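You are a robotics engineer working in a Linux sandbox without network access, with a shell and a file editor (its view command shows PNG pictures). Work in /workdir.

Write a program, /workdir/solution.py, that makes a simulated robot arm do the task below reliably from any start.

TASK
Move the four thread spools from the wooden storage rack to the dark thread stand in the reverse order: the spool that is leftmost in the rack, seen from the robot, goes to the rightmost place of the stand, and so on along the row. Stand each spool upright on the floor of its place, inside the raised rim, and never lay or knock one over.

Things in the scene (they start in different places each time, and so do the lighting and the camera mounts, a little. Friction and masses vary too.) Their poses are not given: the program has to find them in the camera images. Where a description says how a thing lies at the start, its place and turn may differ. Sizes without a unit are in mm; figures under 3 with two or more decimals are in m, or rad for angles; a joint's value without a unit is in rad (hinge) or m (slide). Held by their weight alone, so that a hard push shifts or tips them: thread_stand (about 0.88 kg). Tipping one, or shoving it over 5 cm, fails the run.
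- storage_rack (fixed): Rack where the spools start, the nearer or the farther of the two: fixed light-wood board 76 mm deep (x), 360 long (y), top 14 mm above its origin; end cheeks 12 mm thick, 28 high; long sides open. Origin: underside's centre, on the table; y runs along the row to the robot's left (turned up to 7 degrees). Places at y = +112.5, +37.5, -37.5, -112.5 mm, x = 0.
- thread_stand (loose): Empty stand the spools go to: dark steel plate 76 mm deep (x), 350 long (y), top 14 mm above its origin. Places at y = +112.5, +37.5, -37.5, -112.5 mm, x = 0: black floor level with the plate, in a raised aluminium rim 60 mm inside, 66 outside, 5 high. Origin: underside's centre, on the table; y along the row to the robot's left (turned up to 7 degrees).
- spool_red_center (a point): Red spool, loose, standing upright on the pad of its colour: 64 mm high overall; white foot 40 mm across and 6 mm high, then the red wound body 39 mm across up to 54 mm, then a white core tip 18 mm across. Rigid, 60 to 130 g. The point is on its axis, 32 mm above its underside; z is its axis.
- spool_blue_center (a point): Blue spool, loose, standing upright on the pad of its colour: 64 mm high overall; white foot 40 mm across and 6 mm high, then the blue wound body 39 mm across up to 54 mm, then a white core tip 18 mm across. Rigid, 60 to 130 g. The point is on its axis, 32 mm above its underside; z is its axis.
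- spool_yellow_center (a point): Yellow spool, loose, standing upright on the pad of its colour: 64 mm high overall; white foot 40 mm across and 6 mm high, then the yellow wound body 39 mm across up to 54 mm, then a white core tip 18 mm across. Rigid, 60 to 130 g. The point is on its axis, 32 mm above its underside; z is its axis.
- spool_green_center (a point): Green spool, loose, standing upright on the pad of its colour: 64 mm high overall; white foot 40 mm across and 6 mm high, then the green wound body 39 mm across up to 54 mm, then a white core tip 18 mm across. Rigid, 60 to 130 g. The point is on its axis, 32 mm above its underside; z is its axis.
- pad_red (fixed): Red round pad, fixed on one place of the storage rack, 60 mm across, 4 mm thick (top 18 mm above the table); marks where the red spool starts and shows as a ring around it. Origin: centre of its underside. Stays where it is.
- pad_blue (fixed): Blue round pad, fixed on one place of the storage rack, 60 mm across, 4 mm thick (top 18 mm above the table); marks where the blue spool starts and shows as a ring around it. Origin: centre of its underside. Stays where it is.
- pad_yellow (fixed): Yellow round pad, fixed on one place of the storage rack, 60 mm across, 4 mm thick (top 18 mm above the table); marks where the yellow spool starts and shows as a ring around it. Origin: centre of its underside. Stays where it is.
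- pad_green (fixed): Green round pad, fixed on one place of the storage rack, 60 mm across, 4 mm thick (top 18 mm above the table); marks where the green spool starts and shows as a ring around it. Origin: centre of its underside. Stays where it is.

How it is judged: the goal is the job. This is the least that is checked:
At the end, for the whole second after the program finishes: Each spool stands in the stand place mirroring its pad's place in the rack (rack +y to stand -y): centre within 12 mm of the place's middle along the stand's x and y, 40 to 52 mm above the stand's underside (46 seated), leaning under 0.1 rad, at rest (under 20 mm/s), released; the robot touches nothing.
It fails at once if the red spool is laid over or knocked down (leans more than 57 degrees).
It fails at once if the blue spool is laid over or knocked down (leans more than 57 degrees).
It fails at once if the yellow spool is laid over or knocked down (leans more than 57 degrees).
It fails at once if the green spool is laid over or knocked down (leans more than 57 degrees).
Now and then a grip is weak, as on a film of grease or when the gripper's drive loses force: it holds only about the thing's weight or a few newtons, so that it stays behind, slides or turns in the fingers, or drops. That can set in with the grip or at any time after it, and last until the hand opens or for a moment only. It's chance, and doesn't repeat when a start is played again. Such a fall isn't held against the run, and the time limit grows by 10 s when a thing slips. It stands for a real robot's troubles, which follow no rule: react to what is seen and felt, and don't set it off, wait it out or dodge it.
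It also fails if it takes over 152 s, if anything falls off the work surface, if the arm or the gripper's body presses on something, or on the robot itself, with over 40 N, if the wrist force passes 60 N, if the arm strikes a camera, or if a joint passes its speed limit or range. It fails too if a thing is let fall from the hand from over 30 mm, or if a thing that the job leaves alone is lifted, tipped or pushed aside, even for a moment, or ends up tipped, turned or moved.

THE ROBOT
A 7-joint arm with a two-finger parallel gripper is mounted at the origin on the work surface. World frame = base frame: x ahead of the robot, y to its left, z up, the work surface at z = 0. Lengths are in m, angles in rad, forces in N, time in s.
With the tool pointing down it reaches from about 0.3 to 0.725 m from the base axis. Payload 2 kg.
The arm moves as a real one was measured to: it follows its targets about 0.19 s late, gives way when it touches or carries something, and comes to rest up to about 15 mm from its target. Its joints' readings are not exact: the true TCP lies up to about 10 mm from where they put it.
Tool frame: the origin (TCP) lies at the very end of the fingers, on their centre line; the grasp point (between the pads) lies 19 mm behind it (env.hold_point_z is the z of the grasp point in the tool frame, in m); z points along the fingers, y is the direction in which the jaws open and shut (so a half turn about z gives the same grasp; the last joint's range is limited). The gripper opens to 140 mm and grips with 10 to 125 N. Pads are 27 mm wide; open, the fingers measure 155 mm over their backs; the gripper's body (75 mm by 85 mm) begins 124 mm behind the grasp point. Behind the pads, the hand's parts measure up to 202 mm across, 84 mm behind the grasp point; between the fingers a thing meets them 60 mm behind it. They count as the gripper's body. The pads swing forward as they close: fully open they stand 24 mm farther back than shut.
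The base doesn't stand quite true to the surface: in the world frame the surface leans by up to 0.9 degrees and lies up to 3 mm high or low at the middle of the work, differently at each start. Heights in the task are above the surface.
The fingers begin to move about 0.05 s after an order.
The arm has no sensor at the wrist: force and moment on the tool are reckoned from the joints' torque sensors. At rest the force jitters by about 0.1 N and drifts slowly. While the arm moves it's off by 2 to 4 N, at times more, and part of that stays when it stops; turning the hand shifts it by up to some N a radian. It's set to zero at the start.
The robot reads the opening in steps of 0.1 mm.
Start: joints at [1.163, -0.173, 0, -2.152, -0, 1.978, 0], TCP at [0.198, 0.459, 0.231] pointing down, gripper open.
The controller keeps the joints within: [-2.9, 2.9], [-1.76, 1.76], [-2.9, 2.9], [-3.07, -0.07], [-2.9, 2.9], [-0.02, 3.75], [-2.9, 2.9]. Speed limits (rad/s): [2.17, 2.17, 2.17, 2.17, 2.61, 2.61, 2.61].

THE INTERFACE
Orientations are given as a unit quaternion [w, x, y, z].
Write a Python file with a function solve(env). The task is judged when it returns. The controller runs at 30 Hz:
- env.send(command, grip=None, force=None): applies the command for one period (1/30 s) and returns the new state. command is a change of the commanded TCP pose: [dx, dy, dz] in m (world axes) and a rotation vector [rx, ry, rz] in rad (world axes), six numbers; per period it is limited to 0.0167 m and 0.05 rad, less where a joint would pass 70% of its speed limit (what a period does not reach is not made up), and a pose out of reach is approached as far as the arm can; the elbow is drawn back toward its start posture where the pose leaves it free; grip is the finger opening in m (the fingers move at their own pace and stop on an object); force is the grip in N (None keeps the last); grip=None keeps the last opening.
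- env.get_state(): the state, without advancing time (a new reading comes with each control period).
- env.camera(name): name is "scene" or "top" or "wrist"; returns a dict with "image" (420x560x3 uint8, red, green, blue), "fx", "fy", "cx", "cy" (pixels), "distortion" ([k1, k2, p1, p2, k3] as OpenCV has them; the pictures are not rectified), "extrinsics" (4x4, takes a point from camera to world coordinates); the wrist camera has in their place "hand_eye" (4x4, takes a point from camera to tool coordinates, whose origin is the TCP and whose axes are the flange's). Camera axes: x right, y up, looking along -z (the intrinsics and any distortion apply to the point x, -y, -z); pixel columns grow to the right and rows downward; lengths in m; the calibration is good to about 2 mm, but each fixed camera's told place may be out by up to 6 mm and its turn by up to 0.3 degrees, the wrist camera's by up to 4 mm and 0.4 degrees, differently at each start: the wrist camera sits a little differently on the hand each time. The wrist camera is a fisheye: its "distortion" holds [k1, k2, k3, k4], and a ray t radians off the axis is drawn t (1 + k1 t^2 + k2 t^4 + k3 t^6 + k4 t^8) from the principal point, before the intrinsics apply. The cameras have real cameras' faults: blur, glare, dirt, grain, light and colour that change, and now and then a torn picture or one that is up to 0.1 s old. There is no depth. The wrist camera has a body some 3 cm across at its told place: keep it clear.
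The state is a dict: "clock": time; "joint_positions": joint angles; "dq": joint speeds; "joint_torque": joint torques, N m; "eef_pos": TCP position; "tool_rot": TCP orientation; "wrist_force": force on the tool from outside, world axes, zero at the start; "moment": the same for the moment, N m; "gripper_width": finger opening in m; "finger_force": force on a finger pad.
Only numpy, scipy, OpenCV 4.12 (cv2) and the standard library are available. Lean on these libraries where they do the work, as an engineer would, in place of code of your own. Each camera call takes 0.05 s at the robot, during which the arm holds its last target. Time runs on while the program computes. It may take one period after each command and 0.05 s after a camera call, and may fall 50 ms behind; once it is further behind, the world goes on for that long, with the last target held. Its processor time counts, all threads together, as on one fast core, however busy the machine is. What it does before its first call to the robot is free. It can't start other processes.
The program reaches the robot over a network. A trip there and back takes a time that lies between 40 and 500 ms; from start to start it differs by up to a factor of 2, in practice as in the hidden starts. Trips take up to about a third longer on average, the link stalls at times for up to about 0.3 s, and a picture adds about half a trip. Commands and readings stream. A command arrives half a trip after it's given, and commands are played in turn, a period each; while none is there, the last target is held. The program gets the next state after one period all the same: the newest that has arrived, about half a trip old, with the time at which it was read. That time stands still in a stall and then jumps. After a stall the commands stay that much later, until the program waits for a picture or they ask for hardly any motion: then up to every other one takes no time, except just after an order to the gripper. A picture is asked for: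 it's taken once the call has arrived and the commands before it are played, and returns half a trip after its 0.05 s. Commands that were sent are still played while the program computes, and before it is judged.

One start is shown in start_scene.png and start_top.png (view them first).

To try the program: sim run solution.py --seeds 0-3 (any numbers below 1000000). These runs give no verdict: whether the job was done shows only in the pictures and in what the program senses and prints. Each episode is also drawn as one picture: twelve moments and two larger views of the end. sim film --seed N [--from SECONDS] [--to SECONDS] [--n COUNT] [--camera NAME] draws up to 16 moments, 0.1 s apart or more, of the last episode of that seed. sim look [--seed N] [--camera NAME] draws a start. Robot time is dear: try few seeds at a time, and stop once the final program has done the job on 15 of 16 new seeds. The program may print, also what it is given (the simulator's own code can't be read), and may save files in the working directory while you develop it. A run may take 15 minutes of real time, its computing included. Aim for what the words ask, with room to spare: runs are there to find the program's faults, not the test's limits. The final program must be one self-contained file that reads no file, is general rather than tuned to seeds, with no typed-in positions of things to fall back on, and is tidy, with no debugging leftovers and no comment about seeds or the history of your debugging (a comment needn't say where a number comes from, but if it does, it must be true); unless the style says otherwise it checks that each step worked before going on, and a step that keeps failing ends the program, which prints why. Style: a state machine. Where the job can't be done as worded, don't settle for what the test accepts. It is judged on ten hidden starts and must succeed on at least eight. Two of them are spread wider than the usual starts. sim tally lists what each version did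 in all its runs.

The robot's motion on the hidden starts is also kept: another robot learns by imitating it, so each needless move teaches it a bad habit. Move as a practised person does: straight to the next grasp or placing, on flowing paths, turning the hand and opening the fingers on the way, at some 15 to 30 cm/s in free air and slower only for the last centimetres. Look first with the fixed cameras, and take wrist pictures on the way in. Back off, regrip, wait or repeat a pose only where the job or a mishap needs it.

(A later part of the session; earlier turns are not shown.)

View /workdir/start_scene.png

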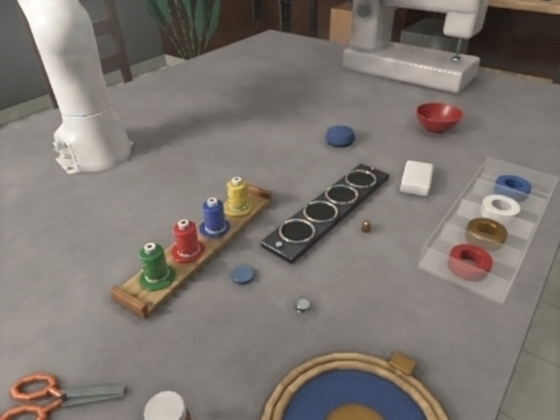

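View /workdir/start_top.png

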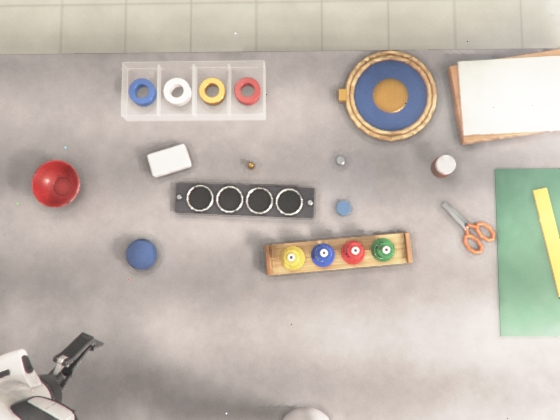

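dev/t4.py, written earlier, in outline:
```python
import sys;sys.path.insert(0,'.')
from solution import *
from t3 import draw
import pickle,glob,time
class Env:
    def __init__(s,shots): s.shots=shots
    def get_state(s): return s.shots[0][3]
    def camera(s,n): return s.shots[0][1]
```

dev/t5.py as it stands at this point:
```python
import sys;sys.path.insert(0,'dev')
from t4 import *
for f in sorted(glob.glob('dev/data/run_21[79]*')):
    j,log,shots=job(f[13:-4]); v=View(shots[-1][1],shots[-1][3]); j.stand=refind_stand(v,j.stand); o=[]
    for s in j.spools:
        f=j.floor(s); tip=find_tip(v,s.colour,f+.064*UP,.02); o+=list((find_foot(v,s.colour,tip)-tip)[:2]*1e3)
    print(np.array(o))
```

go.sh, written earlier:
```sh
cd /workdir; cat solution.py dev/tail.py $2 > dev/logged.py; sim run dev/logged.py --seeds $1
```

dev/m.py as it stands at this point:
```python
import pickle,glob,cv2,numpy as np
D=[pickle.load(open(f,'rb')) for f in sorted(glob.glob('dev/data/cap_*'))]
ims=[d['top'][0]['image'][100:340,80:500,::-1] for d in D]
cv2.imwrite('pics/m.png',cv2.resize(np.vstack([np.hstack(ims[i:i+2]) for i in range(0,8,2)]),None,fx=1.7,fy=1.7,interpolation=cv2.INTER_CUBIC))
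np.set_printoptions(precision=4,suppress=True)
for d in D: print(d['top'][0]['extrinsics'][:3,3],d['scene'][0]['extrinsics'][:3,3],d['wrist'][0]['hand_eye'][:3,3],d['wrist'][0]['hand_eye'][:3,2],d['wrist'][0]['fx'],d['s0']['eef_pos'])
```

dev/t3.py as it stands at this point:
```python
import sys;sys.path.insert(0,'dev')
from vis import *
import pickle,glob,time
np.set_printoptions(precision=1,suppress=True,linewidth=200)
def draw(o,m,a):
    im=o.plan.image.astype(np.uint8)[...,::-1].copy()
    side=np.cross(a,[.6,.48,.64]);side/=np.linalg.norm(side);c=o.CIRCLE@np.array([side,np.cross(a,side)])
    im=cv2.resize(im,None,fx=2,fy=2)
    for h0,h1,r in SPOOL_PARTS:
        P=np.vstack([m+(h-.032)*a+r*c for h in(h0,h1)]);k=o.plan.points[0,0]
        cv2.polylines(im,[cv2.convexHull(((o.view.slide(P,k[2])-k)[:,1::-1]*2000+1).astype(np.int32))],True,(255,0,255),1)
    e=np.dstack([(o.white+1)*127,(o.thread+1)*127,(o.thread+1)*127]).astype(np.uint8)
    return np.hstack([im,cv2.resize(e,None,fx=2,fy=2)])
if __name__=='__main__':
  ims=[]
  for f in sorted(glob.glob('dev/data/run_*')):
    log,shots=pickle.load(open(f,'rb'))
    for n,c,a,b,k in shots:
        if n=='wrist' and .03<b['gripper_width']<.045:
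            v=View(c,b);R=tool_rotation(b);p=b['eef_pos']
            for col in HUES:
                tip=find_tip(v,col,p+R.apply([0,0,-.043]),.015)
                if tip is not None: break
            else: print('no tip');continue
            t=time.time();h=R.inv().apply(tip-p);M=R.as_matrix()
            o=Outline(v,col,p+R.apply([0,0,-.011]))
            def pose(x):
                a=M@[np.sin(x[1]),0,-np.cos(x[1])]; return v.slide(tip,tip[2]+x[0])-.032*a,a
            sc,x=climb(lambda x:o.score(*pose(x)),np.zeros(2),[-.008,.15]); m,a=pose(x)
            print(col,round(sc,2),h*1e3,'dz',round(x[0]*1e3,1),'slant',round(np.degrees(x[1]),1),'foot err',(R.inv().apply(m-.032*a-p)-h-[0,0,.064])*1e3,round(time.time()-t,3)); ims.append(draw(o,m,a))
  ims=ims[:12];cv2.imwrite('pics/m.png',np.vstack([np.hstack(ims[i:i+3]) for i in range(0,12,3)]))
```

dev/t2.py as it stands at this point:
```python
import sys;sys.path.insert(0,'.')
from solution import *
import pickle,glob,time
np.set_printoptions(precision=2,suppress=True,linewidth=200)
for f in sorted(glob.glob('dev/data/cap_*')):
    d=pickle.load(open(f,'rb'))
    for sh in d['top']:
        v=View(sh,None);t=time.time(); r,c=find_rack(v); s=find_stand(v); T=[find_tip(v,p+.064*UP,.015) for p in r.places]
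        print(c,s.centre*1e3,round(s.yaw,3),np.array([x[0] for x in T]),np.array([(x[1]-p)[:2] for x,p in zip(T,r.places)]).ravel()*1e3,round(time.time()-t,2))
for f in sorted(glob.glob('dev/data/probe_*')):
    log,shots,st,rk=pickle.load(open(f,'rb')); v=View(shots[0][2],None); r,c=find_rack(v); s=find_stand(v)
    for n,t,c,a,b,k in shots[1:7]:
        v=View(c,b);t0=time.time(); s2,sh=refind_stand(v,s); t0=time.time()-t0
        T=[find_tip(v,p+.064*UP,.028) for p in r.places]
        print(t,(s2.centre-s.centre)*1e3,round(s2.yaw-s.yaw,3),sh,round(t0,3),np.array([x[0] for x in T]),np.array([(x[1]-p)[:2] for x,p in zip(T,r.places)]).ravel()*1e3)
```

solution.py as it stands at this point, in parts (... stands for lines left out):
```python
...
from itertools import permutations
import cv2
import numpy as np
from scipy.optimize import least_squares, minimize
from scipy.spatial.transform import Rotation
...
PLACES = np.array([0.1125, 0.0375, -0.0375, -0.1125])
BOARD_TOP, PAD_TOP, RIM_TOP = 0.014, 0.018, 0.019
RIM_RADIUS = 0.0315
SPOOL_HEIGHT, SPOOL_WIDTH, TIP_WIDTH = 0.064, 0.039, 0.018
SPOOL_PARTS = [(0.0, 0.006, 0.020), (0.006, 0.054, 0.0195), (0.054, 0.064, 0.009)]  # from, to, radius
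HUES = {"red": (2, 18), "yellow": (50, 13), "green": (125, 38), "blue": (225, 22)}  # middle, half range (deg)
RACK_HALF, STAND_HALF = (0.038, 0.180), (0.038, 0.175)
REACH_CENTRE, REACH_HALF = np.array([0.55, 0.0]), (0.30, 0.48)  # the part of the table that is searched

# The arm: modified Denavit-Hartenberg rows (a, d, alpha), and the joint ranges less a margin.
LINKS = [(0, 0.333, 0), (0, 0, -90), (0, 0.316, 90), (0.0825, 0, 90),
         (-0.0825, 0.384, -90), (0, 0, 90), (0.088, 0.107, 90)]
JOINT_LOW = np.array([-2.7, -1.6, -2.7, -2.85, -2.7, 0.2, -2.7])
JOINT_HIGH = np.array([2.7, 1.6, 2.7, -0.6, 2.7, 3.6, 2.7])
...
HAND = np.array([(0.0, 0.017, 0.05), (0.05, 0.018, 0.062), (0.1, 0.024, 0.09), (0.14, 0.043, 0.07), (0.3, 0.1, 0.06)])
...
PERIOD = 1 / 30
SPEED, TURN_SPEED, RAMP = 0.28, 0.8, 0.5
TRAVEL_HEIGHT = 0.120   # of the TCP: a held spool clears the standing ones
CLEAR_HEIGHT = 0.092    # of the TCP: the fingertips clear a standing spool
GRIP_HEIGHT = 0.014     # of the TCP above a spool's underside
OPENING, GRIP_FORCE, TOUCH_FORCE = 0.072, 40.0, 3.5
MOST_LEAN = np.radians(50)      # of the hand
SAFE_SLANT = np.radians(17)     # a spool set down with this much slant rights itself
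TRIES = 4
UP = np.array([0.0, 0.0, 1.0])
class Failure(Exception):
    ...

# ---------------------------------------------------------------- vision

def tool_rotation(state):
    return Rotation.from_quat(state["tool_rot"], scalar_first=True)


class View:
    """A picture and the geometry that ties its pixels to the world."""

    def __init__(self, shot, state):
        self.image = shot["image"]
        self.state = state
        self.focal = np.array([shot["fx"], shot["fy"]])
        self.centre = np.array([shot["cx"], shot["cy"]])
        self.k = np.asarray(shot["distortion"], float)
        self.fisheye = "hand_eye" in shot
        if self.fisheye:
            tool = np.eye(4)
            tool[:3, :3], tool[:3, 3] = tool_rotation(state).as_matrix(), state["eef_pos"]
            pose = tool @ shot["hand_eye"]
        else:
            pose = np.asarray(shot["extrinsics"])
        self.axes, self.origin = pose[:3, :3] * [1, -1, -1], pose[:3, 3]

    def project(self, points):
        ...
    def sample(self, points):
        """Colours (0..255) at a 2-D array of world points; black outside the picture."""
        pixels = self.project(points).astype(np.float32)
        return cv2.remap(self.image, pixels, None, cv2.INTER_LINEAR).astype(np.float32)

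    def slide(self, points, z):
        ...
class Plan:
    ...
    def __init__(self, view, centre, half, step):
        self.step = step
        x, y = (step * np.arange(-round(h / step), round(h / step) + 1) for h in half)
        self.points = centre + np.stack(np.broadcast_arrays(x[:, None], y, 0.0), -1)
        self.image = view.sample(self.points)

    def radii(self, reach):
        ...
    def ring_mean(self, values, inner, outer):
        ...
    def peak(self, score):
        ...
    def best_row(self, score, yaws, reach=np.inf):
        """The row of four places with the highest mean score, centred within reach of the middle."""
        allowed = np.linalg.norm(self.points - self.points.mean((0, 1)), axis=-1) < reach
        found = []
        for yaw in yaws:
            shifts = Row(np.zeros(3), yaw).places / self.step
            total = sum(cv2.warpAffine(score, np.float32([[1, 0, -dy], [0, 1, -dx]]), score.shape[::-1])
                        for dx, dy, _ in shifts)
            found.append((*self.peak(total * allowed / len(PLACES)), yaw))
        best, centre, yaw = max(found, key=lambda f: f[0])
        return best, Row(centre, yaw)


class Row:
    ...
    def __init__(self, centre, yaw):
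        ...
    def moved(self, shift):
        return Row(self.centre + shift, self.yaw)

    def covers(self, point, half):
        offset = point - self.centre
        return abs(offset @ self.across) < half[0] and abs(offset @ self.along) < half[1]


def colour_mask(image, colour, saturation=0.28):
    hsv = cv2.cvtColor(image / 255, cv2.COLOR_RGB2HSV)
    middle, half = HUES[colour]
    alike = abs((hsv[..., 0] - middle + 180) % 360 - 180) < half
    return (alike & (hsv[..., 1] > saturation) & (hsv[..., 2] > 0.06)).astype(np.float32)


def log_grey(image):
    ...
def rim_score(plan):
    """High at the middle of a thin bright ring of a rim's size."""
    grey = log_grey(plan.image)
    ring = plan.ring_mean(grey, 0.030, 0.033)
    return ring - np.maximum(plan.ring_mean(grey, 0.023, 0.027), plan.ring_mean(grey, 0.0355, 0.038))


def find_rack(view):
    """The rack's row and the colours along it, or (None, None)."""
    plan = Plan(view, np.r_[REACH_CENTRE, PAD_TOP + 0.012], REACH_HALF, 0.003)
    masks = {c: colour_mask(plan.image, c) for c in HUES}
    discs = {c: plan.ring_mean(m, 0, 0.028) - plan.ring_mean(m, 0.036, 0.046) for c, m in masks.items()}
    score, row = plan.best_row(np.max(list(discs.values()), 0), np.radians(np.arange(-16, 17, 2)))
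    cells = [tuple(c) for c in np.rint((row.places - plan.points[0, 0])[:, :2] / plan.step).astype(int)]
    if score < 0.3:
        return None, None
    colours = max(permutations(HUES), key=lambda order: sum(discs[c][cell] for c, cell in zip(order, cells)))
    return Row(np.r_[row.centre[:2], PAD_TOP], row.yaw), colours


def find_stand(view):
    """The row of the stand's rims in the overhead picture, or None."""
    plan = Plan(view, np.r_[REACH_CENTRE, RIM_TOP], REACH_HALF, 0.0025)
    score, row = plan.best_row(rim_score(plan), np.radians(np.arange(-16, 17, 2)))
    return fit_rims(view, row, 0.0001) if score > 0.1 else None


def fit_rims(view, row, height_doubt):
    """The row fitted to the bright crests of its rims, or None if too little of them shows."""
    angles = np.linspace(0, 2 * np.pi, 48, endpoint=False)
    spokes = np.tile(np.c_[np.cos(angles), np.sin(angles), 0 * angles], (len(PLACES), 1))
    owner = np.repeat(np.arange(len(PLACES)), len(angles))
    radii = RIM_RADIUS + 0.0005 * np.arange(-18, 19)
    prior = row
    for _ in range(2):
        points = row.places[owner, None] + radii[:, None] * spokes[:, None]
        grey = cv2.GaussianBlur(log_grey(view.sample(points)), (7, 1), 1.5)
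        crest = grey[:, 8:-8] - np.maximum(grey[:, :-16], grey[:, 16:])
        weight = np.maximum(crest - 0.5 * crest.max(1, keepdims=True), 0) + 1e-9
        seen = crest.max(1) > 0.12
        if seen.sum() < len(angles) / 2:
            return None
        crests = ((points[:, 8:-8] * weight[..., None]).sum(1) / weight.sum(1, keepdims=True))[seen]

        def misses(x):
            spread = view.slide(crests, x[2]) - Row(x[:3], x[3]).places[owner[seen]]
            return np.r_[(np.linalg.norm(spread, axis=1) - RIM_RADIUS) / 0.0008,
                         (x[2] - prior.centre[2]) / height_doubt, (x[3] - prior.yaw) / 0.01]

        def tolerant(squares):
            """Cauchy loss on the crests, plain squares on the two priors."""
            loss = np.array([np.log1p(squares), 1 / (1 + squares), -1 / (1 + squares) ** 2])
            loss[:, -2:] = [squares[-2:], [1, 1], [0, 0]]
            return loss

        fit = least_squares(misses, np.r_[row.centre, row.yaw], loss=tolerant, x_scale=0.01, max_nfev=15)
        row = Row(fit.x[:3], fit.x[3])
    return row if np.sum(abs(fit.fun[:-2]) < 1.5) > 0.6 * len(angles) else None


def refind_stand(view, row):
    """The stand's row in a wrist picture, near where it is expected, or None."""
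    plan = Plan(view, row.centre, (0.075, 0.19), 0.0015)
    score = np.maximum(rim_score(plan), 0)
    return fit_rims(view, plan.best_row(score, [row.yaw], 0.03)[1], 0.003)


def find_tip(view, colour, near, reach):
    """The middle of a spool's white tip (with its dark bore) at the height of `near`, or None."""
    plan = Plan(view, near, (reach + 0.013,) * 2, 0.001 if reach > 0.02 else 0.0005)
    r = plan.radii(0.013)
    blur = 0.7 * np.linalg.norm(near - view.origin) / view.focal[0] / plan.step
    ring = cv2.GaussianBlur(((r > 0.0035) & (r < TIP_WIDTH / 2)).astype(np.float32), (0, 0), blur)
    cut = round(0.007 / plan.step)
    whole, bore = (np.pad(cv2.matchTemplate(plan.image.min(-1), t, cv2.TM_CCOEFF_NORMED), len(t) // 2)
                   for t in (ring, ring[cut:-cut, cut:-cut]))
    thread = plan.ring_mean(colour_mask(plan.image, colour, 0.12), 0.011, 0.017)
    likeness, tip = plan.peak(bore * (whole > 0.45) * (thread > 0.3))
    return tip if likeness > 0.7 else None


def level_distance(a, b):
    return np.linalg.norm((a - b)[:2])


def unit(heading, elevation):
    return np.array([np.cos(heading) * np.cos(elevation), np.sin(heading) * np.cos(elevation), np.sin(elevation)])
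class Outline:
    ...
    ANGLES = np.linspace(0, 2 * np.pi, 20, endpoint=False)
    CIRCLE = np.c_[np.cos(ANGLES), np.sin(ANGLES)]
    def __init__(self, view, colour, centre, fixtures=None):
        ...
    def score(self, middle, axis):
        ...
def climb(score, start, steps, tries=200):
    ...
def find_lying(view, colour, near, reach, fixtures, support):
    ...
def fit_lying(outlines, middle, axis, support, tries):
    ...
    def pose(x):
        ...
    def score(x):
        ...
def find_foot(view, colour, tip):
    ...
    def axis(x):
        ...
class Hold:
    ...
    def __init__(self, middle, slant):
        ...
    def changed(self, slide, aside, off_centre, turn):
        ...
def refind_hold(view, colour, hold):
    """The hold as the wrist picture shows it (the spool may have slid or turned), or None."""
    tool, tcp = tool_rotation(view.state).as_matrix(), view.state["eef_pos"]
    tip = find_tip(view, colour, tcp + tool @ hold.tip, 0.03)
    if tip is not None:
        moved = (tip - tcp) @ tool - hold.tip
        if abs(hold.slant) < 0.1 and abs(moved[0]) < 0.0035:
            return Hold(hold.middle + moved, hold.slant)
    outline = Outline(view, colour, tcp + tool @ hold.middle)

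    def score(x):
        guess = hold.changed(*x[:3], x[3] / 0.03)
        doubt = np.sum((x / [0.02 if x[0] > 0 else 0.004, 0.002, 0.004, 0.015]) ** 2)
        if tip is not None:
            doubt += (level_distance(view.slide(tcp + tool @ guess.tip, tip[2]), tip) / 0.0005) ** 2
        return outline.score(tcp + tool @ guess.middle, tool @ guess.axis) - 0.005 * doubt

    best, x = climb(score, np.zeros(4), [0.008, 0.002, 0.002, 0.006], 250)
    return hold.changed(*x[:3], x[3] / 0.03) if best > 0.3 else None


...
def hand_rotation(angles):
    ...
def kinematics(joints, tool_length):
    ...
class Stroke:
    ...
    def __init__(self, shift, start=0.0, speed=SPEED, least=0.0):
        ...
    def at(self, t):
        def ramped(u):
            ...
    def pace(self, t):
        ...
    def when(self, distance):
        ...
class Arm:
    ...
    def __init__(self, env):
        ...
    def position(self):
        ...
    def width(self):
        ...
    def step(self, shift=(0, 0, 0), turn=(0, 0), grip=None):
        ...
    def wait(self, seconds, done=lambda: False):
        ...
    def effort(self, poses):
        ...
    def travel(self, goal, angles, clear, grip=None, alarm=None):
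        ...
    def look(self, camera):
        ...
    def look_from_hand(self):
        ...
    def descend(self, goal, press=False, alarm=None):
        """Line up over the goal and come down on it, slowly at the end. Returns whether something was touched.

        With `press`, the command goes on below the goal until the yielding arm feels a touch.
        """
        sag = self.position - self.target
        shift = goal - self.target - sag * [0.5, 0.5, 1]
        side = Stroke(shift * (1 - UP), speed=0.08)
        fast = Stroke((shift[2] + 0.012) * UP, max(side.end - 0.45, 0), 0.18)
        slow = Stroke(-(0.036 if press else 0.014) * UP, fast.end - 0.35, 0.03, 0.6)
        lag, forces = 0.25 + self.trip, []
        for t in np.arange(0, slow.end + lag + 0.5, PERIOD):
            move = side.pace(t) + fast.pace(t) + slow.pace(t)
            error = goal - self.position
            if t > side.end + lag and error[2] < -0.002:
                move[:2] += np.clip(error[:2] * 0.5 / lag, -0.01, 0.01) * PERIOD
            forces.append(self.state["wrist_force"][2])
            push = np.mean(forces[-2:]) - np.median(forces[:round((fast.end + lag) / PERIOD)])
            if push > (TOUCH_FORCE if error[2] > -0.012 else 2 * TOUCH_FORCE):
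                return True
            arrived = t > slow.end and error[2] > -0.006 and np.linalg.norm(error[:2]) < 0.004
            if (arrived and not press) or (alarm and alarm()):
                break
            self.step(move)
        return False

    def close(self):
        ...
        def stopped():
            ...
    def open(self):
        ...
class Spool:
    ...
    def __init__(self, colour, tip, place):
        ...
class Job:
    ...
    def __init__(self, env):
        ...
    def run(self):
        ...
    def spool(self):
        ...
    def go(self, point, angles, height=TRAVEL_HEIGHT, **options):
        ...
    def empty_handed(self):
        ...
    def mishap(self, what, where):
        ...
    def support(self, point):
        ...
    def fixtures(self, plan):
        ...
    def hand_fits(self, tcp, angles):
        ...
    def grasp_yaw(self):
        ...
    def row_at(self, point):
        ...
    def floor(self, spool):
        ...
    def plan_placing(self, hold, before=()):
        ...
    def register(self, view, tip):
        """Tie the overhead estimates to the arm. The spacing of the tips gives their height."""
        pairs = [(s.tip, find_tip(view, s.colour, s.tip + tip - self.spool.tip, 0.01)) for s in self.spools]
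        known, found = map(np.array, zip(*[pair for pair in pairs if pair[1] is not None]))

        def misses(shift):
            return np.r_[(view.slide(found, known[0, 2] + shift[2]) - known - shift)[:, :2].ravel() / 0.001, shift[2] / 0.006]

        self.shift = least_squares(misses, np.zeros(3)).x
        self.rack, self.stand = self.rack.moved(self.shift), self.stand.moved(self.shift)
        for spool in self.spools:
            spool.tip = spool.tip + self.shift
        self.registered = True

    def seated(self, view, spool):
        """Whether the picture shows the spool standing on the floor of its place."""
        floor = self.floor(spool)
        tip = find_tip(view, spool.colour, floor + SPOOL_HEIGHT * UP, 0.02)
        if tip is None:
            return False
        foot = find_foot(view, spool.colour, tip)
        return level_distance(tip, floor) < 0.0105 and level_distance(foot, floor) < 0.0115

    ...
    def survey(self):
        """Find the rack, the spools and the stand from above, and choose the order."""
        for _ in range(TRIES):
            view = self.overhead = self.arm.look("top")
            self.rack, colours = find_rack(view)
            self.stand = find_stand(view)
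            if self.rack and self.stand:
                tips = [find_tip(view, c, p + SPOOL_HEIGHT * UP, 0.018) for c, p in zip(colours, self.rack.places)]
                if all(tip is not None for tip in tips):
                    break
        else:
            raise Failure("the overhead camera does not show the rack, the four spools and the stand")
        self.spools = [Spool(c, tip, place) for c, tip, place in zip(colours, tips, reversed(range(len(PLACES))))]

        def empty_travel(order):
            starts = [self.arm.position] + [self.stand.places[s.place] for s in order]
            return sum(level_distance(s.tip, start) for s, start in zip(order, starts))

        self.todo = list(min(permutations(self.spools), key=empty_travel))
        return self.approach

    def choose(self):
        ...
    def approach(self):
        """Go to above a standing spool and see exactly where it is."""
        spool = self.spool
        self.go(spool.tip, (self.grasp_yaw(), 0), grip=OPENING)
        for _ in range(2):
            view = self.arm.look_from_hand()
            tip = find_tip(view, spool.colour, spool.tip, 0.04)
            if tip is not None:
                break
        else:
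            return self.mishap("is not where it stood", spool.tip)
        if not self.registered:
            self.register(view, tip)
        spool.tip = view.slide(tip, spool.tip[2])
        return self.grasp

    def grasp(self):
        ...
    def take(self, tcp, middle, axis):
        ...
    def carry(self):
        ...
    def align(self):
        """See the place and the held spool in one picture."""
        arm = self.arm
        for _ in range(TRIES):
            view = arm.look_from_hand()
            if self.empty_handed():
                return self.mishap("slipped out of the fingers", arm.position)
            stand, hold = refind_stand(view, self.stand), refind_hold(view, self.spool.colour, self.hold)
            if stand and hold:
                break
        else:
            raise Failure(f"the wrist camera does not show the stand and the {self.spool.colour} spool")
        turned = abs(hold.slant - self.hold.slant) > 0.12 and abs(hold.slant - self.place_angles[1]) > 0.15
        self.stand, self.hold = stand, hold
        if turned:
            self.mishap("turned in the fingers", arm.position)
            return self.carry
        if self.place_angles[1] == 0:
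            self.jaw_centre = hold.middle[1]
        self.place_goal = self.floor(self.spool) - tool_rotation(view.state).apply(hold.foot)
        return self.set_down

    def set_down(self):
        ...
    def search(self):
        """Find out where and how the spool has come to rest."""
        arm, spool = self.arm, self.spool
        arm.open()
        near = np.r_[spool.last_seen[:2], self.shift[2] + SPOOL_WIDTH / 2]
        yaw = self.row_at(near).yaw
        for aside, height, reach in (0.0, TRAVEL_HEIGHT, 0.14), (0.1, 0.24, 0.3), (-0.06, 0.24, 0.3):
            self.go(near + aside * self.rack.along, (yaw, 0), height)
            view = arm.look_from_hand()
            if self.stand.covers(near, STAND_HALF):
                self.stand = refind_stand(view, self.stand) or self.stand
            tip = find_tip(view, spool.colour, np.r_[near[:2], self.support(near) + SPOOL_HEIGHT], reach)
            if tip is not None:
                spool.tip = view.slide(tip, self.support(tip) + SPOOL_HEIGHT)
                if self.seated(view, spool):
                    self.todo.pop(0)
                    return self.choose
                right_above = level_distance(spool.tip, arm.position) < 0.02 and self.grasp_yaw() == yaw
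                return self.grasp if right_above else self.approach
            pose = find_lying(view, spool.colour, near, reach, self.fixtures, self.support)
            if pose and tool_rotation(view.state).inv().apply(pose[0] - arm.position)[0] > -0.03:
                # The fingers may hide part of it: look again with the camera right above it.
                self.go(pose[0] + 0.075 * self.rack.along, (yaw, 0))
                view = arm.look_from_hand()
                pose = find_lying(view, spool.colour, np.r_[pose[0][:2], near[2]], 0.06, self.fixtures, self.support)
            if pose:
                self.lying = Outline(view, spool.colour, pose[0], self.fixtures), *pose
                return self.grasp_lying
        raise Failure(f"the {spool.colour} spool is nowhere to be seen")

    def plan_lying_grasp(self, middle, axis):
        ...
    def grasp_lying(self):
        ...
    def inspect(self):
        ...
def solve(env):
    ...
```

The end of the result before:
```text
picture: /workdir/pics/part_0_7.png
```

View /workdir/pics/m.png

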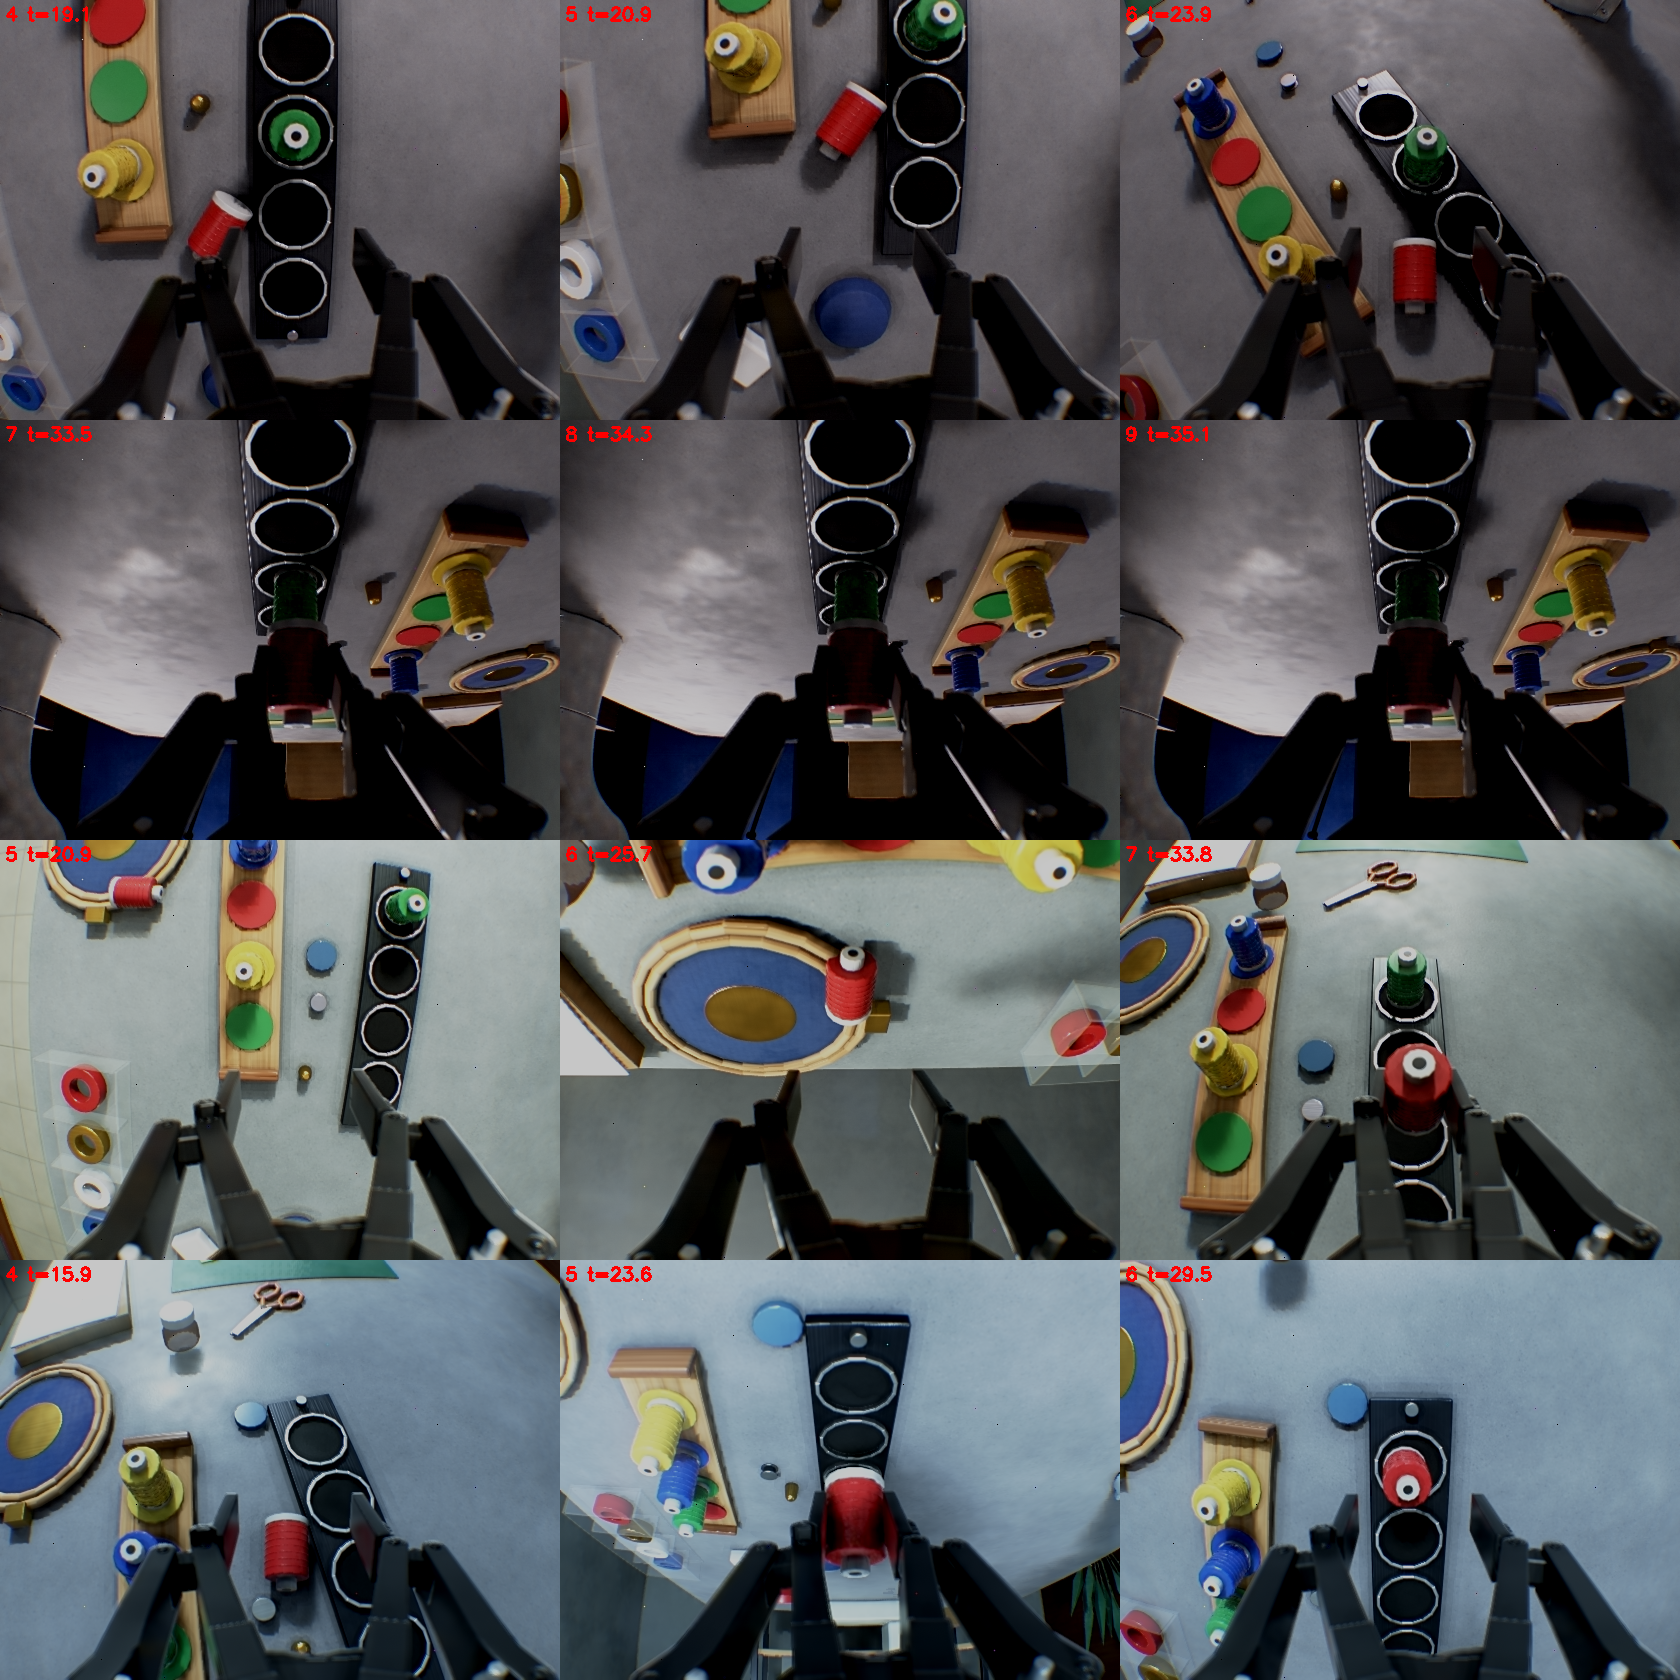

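```bash
cd /workdir; python3 - <<'E'
s=open('solution.py').read()
def rep(a,b):
    global s
    assert a in s,a
    s=s.replace(a,b)
rep('''        self.image = shot["image"]
        self.state = state
''','''        self.shot, self.state, self.image = shot, state, shot["image"]
''')
rep('''    outline = Outline(view, colour, tcp + tool @ hold.middle)
''','''    flip = np.array([1, -1, -1])    # judge the outline as if the hand hung straight down at the origin
    outline = Outline(View(view.shot, {"eef_pos": np.zeros(3), "tool_rot": [0, 1, 0, 0]}), colour, flip * hold.middle)
''')
rep("outline.score(tcp + tool @ guess.middle, tool @ guess.axis)","outline.score(flip * guess.middle, flip * guess.axis)")
rep('''        for _ in range(TRIES):
            view = arm.look_from_hand()
            if self.empty_handed():''','''        for attempt in range(TRIES):
            view = arm.look_from_hand()
            if self.empty_handed():''')
rep('''            if stand and hold:
                break
        else:
            raise Failure(f"the wrist camera does not show the stand and the {self.spool.colour} spool")
''','''            if stand and (hold or attempt):
                break
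        else:
            raise Failure("the wrist camera does not show the stand")
        hold = hold or self.hold    # too dark to be seen, but the fingers feel it
''')
rep("shift = goal - self.target - sag * [0.5, 0.5, 1]","creep = np.clip(sag / 2, -0.003, 0.003) * (1 - UP)    # the part of the sag that fades by itself\n        shift = goal - self.target - sag + creep")
rep("(0.30, 0.48)","(0.30, 0.52)")
rep("def colour_mask(image, colour, saturation=0.28):","def colour_mask(image, colour, saturation=0.28, slack=1.0):")
rep("% 360 - 180) < half","% 360 - 180) < slack * half")
rep("(hsv[..., 2] > 0.06)","(hsv[..., 2] > 0.04)")
rep("colour_mask(plan.image, colour, 0.12), 0.011","colour_mask(plan.image, colour, 0.08, 1.5), 0.011")
rep("def find_rack(view):","def find_rack(view, saturation):")
rep("colour_mask(plan.image, c) for c","colour_mask(plan.image, c, saturation) for c")
rep('''        for _ in range(TRIES):
            view = self.overhead = self.arm.look("top")
            self.rack, colours = find_rack(view)''','''        for saturation in 0.25, 0.16, 0.36, 0.1, 0.25, 0.16:
            view = self.overhead = self.arm.look("top")
            self.rack, colours = find_rack(view, saturation)''')
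open('solution.py','w').write(s)
E
cat > dev/t6.py <<'E'
import sys;sys.path.insert(0,'dev')
from t4 import *
import solution as S
rng=np.random.default_rng(0)
def spoil(shot,at):
    im=shot['image']/255.; im=im*rng.uniform(.87,1.13,3)*rng.uniform(.55,1.35)
    y,x=np.mgrid[:420,:560]; c=at+rng.normal(0,50,2); g=rng.uniform(0,.55)*np.exp(-((x-c[0])**2+(y-c[1])**2)/2/rng.uniform(40,110)**2)
    im=im+(1-np.clip(im,0,1))*g[...,None]; im=cv2.GaussianBlur(im,(0,0),rng.uniform(.3,1.0))+rng.normal(0,rng.uniform(0,.02),im.shape)
    return dict(shot,image=(np.clip(im,0,1)*255).astype(np.uint8))
sp=[];n=bad=0;cnt={}
def tally(k,ok): cnt.setdefault(k,[0,0]); cnt[k][0]+=bool(ok); cnt[k][1]+=1
for f in sorted(glob.glob('dev/data/run_21[179]*')):
    j,log,shots=job(f[13:-4]); 
    for nm,c,a,b,k in shots[1:]: sp.append(np.linalg.norm((kinematics(b['joint_positions'],.244)[2]@b['dq'])[:2])*1e3)
    for _ in range(5):
        sh=list(shots[0]); sh[1]=spoil(sh[1],np.array([290,220])); j2=Job(Env([sh]))
        try: j2.survey(); ok=[s.colour for s in j2.spools]==[s.colour for s in j.spools] and level_distance(j2.stand.centre+j.shift,j.stand.centre)<.003
        except Failure: ok=False
        tally('survey',ok)
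    if len(shots)!=10: continue
    for i in range(4):
        s=j.todo[i]
        for _ in range(4):
            nm,c,a,b,k=shots[1+2*i]; t0=find_tip(View(c,b),s.colour,s.tip,.04); t=find_tip(View(spoil(c,np.array([290,230])),b),s.colour,s.tip,.04)
            if t0 is not None: tally('tip',t is not None and level_distance(t,t0)<.002)
            nm,c,a,b,k=shots[2+2*i]; v=View(spoil(c,np.array([290,230])),b); r0=refind_stand(View(c,b),j.stand); r=refind_stand(v,j.stand)
            tally('stand seen',r)
            if r: tally('stand ok',level_distance(r.places[s.place],r0.places[s.place])<.002)
            h0=Hold(np.array([0,0,-.015]),0); ha=refind_hold(View(c,b),s.colour,h0); h=refind_hold(v,s.colour,Hold(ha.middle,0))
            if t0 is not None: tally('hold',h and np.linalg.norm((h.foot-ha.middle)[:2])<.003)
print(cnt,np.percentile(sp,[50,90,99,100]))
E
python3 dev/t6.py
```

```text
{'survey': [42, 55], 'tip': [141, 144], 'stand seen': [144, 144], 'stand ok': [144, 144], 'hold': [141, 144]} [ 2.6  5.5  7.1 11.2]
```

```bash
cd /workdir; cat > dev/t7.py <<'E'
exec(open('dev/t6.py').read().split('sp=[]')[0])
ims=[];N=0
for f in sorted(glob.glob('dev/data/run_21[179]*')):
    j,log,shots=job(f[13:-4]); 
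    for _ in range(6):
        sh=list(shots[0]); sh[1]=spoil(sh[1],np.array([290,220])); j2=Job(Env([sh])); N+=1
        try: j2.survey(); ok=[s.colour for s in j2.spools]==[s.colour for s in j.spools] and level_distance(j2.stand.centre+j.shift,j.stand.centre)<.003; why='WRONG'
        except Failure: ok=False; why='fail'
        if not ok:
            v=View(sh[1],None); r,c=find_rack(v,.25); st=find_stand(v)
            print(why,'stand',st and round(level_distance(st.centre+j.shift,j.stand.centre)*1e3),'rack',r and round(level_distance(r.centre+j.shift,j.rack.centre)*1e3),c==tuple(s.colour for s in j.spools),[find_tip(v,s.colour,s.tip-j.shift,.018) is not None for s in j.spools]); ims.append(sh[1]['image'][120:320,100:460,::-1])
print(len(ims),N)
while len(ims)%4: ims.append(ims[0]*0)
cv2.imwrite('pics/m.png',np.vstack([np.hstack(ims[i:i+4]) for i in range(0,len(ims),4)]))
E
python3 dev/t7.py
```

View /workdir/pics/m.png

```text
fail stand 0 rack 124 False [True, True, True, False]
fail stand 0 rack 75 False [True, True, True, True]
fail stand 0 rack None False [True, True, True, False]
fail stand 0 rack 45 False [True, True, True, True]
fail stand 0 rack 1 True [False, True, True, True]
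fail stand 0 rack 42 False [True, True, True, True]
fail stand 0 rack 150 False [True, True, False, True]
fail stand None rack 5 True [True, True, True, True]
fail stand 0 rack 72 False [True, True, True, False]
fail stand 0 rack 48 False [True, True, True, True]
fail stand 0 rack 399 True [True, True, True, True]
11 66
```

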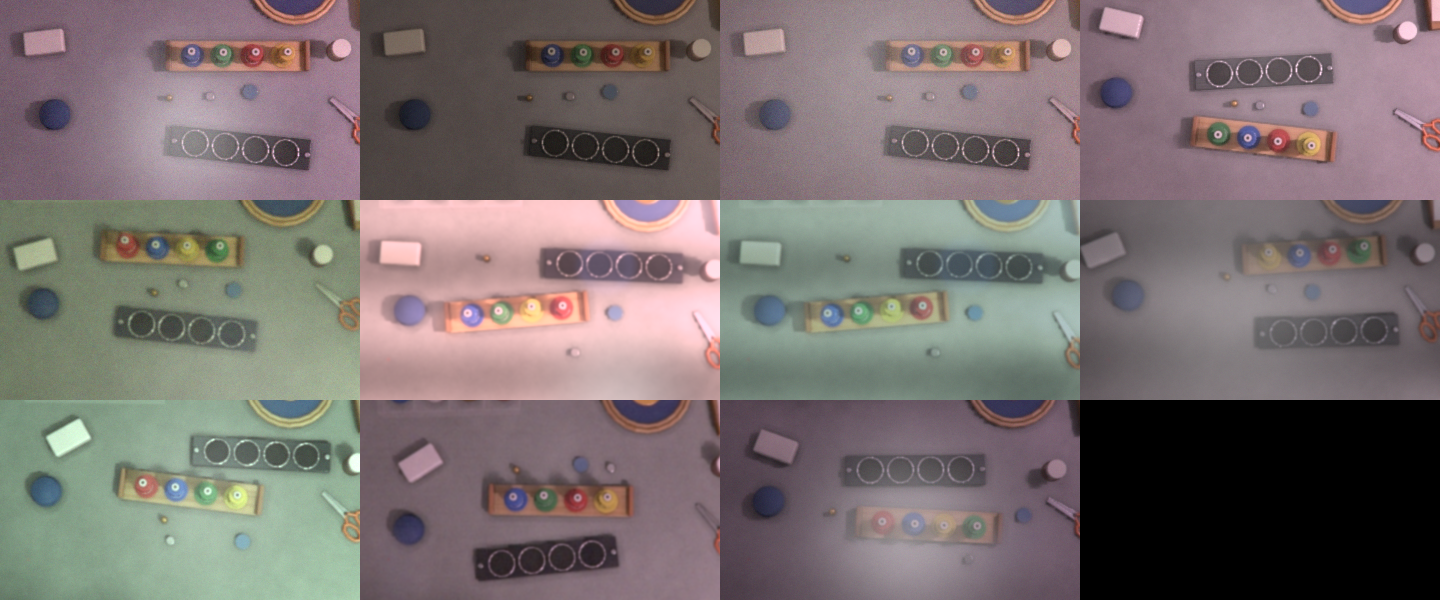

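```bash
cd /workdir; python3 - <<'E'
s=open('solution.py').read()
def rep(a,b):
    global s
    assert a in s,a
    s=s.replace(a,b)
rep('''        self.shot, self.state, self.image = shot, state, shot["image"]
''','''        self.shot, self.state, self.image = shot, state, white_balanced(shot["image"])
''')
rep('''class View:''','''def white_balanced(image):
    """The picture with its colours scaled so that the table, which fills most of it, is grey."""
    pixels = image[::8, ::8].reshape(-1, 3).astype(float) + 1
    brightness = pixels.mean(1, keepdims=True)
    cast = np.median((pixels / brightness)[brightness[:, 0] >= np.percentile(brightness, 35)], axis=0)
    return image * (1 / np.clip(cast, 0.8, 1.2)).astype(np.float32)


class View:''')
rep("cv2.INTER_LINEAR).astype(np.float32)","cv2.INTER_LINEAR)")
rep("if score > 0.1 else None","if score > 0.04 else None")
rep("crest.max(1) > 0.12","crest.max(1) > 0.08")
open('solution.py','w').write(s)
E
python3 dev/t6.py; python3 dev/t7.py;  python3 dev/t5.py; cat > dev/t8.py <<'E'
import sys;sys.path.insert(0,'dev')
from t4 import *
H={c:[] for c in HUES};W=[]
for f in sorted(glob.glob('dev/data/run_*')):
    j,log,shots=job(f[13:-4])
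    for v,sh in (j.overhead,j.shift),(View(shots[1][1],shots[1][3]),0*j.shift):
      for s in j.spools:
        t=find_tip(v,s.colour,s.tip-sh,.01)
        if t is None: continue
        p=Plan(v,t-.012*UP,(.02,.02),.001); r=p.radii(.02); hsv=cv2.cvtColor(p.image/255,cv2.COLOR_RGB2HSV)[(r>.013)&(r<.017)]; hsv[:,0]=(hsv[:,0]+60)%360-60; H[s.colour].append(np.median(hsv,0)*[1,100,100])
      q=Plan(v,j.rack.centre-sh+.033*j.rack.across,(.003,.1),.002); W.append(np.median(cv2.cvtColor(q.image/255,cv2.COLOR_RGB2HSV).reshape(-1,3),0)*[1,100,100])
for c,h in [*H.items(),('wood',W)]: print(c,np.min(h,0),np.median(h,0),np.max(h,0))
E
python3 dev/t8.py
```

```text
{'survey': [50, 55], 'tip': [144, 144], 'stand seen': [144, 144], 'stand ok': [144, 144], 'hold': [142, 144]} [ 2.6  5.5  7.1 11.2]
fail stand 0 rack 150 False [True, True, False, False]
fail stand 0 rack None False [True, True, False, True]
2 66
[ 0.2 -0.5 -0.2 -1.6  0.9  0.7  0.5  0.8]
[ 0.   0.   1.5  0.8  0.2  1.  -0.1  0.6]
[-0.2 -0.4  0.8  1.2  0.1  0.4  0.5  2.1]
[ 1.5 -1.1  1.7 -1.6  1.5  0.3 -0.9  2.7]
[ 2.  -0.5  1.8  1.   1.5  0.8  0.1  2. ]
[ 0.6 -0.9  0.3  0.8  1.3  1.7  1.1  1.4]
[-1.5  1.1  0.8  0.5 -0.1  0.8 -0.3  0.3]
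[-0.3 -3.   0.5  0.4  0.8  0.8  0.5  1.6]
red [-3.2 45.7 41.8] [ 0.6 62.3 59.8] [ 3.8 98.4 84.7]
yellow [41.2 10.  41.8] [49.1 53.3 69.6] [57.6 83.5 95.4]
green [121.5  31.2  26. ] [130.2  41.5  48. ] [140.4  84.1  76.5]
blue [220.9  41.4  34. ] [225.6  57.   53.2] [229.9  92.8  89.5]
wood [24.5 23.3 17.8] [30.6 36.  52.5] [44.6 86.8 77.7]
```

```bash
cd /workdir; python3 - <<'E'
s=open('solution.py').read()
def rep(a,b):
    global s
    assert a in s,a
    s=s.replace(a,b)
a=s.index("def find_rack"); b=s.index("def find_stand")
s=s[:a]+'''def tip_score(view, plan):
    """Near 1 at the middle of a spool's white tip with its dark bore."""
    r = plan.radii(0.013)
    blur = 0.7 * np.linalg.norm(plan.centre - view.origin) / view.focal[0] / plan.step
    ring = cv2.GaussianBlur(((r > 0.0035) & (r < TIP_WIDTH / 2)).astype(np.float32), (0, 0), blur)
    cut = round(0.0066 / plan.step)
    whole, bore = (np.pad(cv2.matchTemplate(plan.image.min(-1), t, cv2.TM_CCOEFF_NORMED), len(t) // 2)
                   for t in (ring, ring[cut:-cut, cut:-cut]))
    return bore * (whole > 0.45), whole


def find_rack(view):
    """The rack's row, found by its coloured discs with white tips, and the colours along it."""
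    plan, tops = (Plan(view, np.r_[REACH_CENTRE, PAD_TOP + h], REACH_HALF, 0.0022) for h in (0.012, SPOOL_HEIGHT))
    masks = {c: colour_mask(plan.image, c, 0.22) for c in HUES}
    discs = {c: plan.ring_mean(m, 0, 0.028) - plan.ring_mean(m, 0.036, 0.046) for c, m in masks.items()}
    tips = cv2.dilate(np.maximum(np.multiply(*tip_score(view, tops)), 0) ** 2, np.ones((7, 7)))
    _, row = plan.best_row(tips + 0.5 * np.max(list(discs.values()), 0), np.radians(np.arange(-16, 17, 2)))
    cells = np.rint((row.places - plan.points[0, 0])[:, :2] / plan.step).astype(int)
    cells = [tuple(cell) for cell in np.clip(cells, 0, np.array(tips.shape) - 1)]
    colours = max(permutations(HUES), key=lambda order: sum(discs[c][cell] for c, cell in zip(order, cells)))
    return Row(np.r_[row.centre[:2], PAD_TOP], row.yaw), colours


'''+s[b:]
a=s.index("def find_tip"); b=s.index("def level_distance")
s=s[:a]+'''def find_tip(view, near, reach, colour=None):
    """The middle of a spool's tip at the height of `near`, or None."""
    plan = Plan(view, near, (reach + 0.013,) * 2, 0.001 if reach > 0.02 else 0.0005)
    score, _ = tip_score(view, plan)
    if colour:
        score *= plan.ring_mean(colour_mask(plan.image, colour, 0.08, 1.5), 0.011, 0.017) > 0.3
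    likeness, tip = plan.peak(score)
    return tip if likeness > 0.7 else None


'''+s[b:]
rep("        self.step = step\n","        self.centre, self.step = centre, step\n")
rep("self.points - self.points.mean((0, 1))","self.points - self.centre")
rep("find_tip(view, colour, tcp + tool @ hold.tip, 0.03)","find_tip(view, tcp + tool @ hold.tip, 0.03, colour)")
rep("find_tip(view, s.colour, s.tip + tip - self.spool.tip, 0.01)","find_tip(view, s.tip + tip - self.spool.tip, 0.01)")
rep("find_tip(view, spool.colour, floor + SPOOL_HEIGHT * UP, 0.02)","find_tip(view, floor + SPOOL_HEIGHT * UP, 0.02)")
rep("find_tip(view, spool.colour, spool.tip, 0.04)","find_tip(view, spool.tip, 0.035)")
rep("find_tip(view, spool.colour, np.r_[near[:2], self.support(near) + SPOOL_HEIGHT], reach)","find_tip(view, np.r_[near[:2], self.support(near) + SPOOL_HEIGHT], reach, spool.colour)")
rep('''        for saturation in 0.25, 0.16, 0.36, 0.1, 0.25, 0.16:
''','''        for _ in range(2 * TRIES):
''')
rep("find_rack(view, saturation)","find_rack(view)")
rep('''            if self.rack and self.stand:
                tips = [find_tip(view, c, p + SPOOL_HEIGHT * UP, 0.018) for c, p in zip(colours, self.rack.places)]
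                if all(tip is not None for tip in tips):
                    break
''','''            tips = [find_tip(view, place + SPOOL_HEIGHT * UP, 0.02) for place in self.rack.places]
            if self.stand and all(tip is not None for tip in tips):
                break
''')
rep('''"""Near 1 at the middle of a spool's white tip with its dark bore."""''','''"""Two maps, near 1 at the middle of a spool's tip: likeness to its dark bore, and to the whole white ring."""''')
open('solution.py','w').write(s)
import re,glob
for f in glob.glob('dev/t[4-8].py')+['dev/tail.py']:
    t=open(f).read(); t=re.sub(r"(find_tip\((?:[^(),]|\((?:[^()]|\((?:[^()]|\([^()]*\))*\))*\))+),(?:j\.spool\.colour|s\.colour|sp\.colour|col),",r"\1,",t).replace("find_rack(v,.25)","find_rack(v)"); open(f,'w').write(t)
E
python3 dev/t6.py; python3 dev/t7.py
cat > dev/slide.py <<'E'

import random as _r
_send=_Env.send
def _dsend(s,c,grip=None,force=None):
    if not hasattr(s,'n'): s.n=0; s.grips=0; s.held=False
    if grip==0.0: s.grips+=1; s.held=True; s.n=0
    if s.grips==1 and s.held and (s.n or c[2]>1e-4):
        s.n+=1
        if s.n==36: grip=0.041; print('INJECT slide',s.get_state()['clock'])
        if s.n==38: grip=0.0; s.held=False
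    return _send(s,c,grip,force)
_Env.send=_dsend
_take=Job.take
def _ttake(s,tcp,middle,axis):
    k=getattr(s,'k',0); s.k=k+1
    if k in (1,2) and axis[2]>.9:
        lean=(.3 if k==1 else -.35)*_r.Random().choice([1,-1]); print('INJECT turn',np.degrees(lean))
        s.go(tcp,(s.arm.angles[0],lean)); s.arm.wait(.8)
        r=_take(s,middle+s.arm.rotation.apply([0,0,.015]),middle,axis); s.hold=Hold(np.array([0,s.jaw_centre,-.015]),0.); return r
    return _take(s,tcp,middle,axis)
Job.take=_ttake
E
bash dev/go.sh 20-21 dev/slide.py | grep -v "drawn"
```

```text
{'survey': [53, 55], 'tip': [144, 144], 'stand seen': [144, 144], 'stand ok': [144, 144], 'hold': [142, 144]} [ 2.6  5.5  7.1 11.2]
fail stand 0 rack 1 True [True, False, False, False]
WRONG stand 0 rack 2 False [True, True, True, True]
2 66
seed 20: ran (61.88 s, 0.5 s of it while the program computed)
  peaks (forces smoothed over 0.04 s; joint_speed as a share of its limit): {'wrist_N': 9.43, 'joint_speed': 0.48}
  printed:
    /workdir/dev/data/run_22905510882.pkl
      4.0 #1 register [5.25 4.2  7.17] trip 0.26 -> 
      6.0 #1 take err [-1.29  0.39  2.58] w 37.4 hold [ -0.25   0.   -15.44] 1 -> carry
    INJECT slide 7.125
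    The red spool slipped out of the fingers.
      9.0 #2 seated False None -> 
      9.0 #2 search  -> grasp
    INJECT turn 17.188733853924695
     12.9 #2 take err [-0.04 -0.11  2.46] w 37.4 hold [ -0.82   0.   -12.61] 16 -> carry
    The red spool turned in the fingers.
     15.7 #3 align hold [ -1.57  -0.05 -12.98] 16 stand [452.56  34.87  23.39] -> carry
     17.5 #4 align hold [ -1.4   -0.06 -12.96] 17 stand [451.24  34.96  20.78] -> set_down
    The red spool may not stand firmly.
     19.6 #4 set_down err [0.53 0.3  2.46] -> search
     22.3 #5 seated True (([1.38, 1.12]), ([2.78, 1.29])) -> 
     22.3 #5 search  -> choose
    INJECT turn -20.05352282957881
     28.5 #6 take err [-2.05 -0.27  1.3 ] w 37.5 hold [  0.87   0.   -13.89] -19 -> carry
    The yellow spool turned in the fingers.
     31.3 #7 align hold [ 2.92 -0.79 -6.51] -14 stand [452.62  36.77  24.69] -> carry
     33.1 #8 align hold [ -0.25  -0.36 -16.56] -16 stand [452.97  37.99  25.05] -> set_down
    The yellow spool may not stand firmly.
     35.5 #8 set_down err [ 0.84 -0.99 -1.05] -> search
     38.2 #9 seated True (([3.84, 0.  ]), ([5.26, 0.77])) -> 
     38.2 #9 search  -> choose
     42.5 #10 take err [0.02 0.92 2.31] w 37.5 hold [ -1.03   0.   -15.68] -0 -> carry
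     45.0 #11 align hold [ -0.06  -0.03 -15.67] -0 stand [452.62  35.5   23.35] -> set_down
     47.7 #11 set_down err [  4.98  -0.63 -11.33] -> choose
     52.5 #12 take err [0.05 0.91 2.  ] w 37.5 hold [ -1.01  -0.03 -15.99] -0 -> carry
     55.7 #13 align hold [ -0.43  -0.49 -15.99] -0 stand [452.21  37.26  24.69] -> set_down
     58.0 #13 set_down err [ 1.97  2.3  -6.19] -> choose
     60.3 #14 seated True (([1.22, 0.48]), ([ 3.87, -3.29])) -> 
     60.3 #14 seated True (([ 5.33, -3.53]), ([ 6.76, -4.14])) -> 
     60.3 #14 seated True (([ 3.81, -0.17]), ([ 5.59, -0.06])) -> 
     60.3 #14 seated True (([ 4.64, -1.23]), ([4.77, 1.96])) -> 
    All four spools stand in their places.
seed 21: ran (55.59 s, 0.53 s of it while the program computed)
  peaks (forces smoothed over 0.04 s; joint_speed as a share of its limit): {'wrist_N': 6.91, 'joint_speed': 0.56}
  printed:
    /workdir/dev/data/run_22905531888.pkl
      3.5 #1 register [-1.11 -9.3   5.6 ] trip 0.27 -> 
      5.7 #1 take err [1.44 0.96 1.31] w 37.4 hold [ -1.35   0.   -16.66] -1 -> carry
    INJECT slide 6.8583
      8.1 #2 align hold [-3.53 -0.19 -0.19] -2 stand [681.81 181.06  25.94] -> set_down
      9.8 #2 set_down err [-0.92  0.94  4.93] -> choose
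    INJECT turn 17.188733853924695
     16.7 #3 take err [-2.06 -0.38  3.95] w 37.2 hold [ -0.7   -0.19 -11.07] 17 -> carry
    The red spool turned in the fingers.
     19.3 #4 align hold [ -1.8   -0.22 -12.64] 16 stand [682.04 180.17  28.29] -> carry
     21.3 #5 align hold [ -1.49  -0.27 -12.05] 17 stand [680.56 179.69  25.96] -> set_down
    The red spool may not stand firmly.
     23.6 #5 set_down err [-1.14 -0.87 -2.03] -> search
     26.3 #6 seated True (([ 0.03, -1.35]), ([ 0.92, -0.12])) -> 
     26.3 #6 search  -> choose
    INJECT turn -20.05352282957881
     32.5 #7 take err [ 0.65 -0.61  3.63] w 37.2 hold [  1.8   -0.19 -11.75] -20 -> carry
    The yellow spool turned in the fingers.
     35.1 #8 align hold [  1.92  -0.11 -12.52] -17 stand [682.   182.41  26.18] -> carry
     37.0 #9 align hold [  1.89  -0.16 -12.87] -17 stand [682.9  180.24  27.98] -> set_down
    The yellow spool may not stand firmly.
     39.2 #9 set_down err [-0.76  0.52 -1.36] -> search
     41.9 #10 seated True (([1.62, 1.8 ]), ([1.62, 1.8 ])) -> 
     41.9 #10 search  -> choose
     46.2 #11 take err [-0.27 -0.39  2.24] w 37.4 hold [  0.33  -0.19 -15.77] -0 -> carry
     49.4 #12 align hold [  1.68  -0.22 -15.75] -0 stand [681.95 180.84  28.45] -> set_down
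     51.7 #12 set_down err [ 1.23 -2.08 -5.99] -> choose
     54.0 #13 seated True (([1.63, 1.68]), ([1.88, 0.78])) -> 
     54.0 #13 seated True (([-0.21,  2.99]), ([-0.86,  2.81])) -> 
     54.0 #13 seated True (([ 0.  , -1.41]), ([-0.58, -1.04])) -> 
     54.0 #13 seated True (([ 3.05, -5.53]), ([ 3.03, -2.53])) -> 
    All four spools stand in their places.
2 run
```

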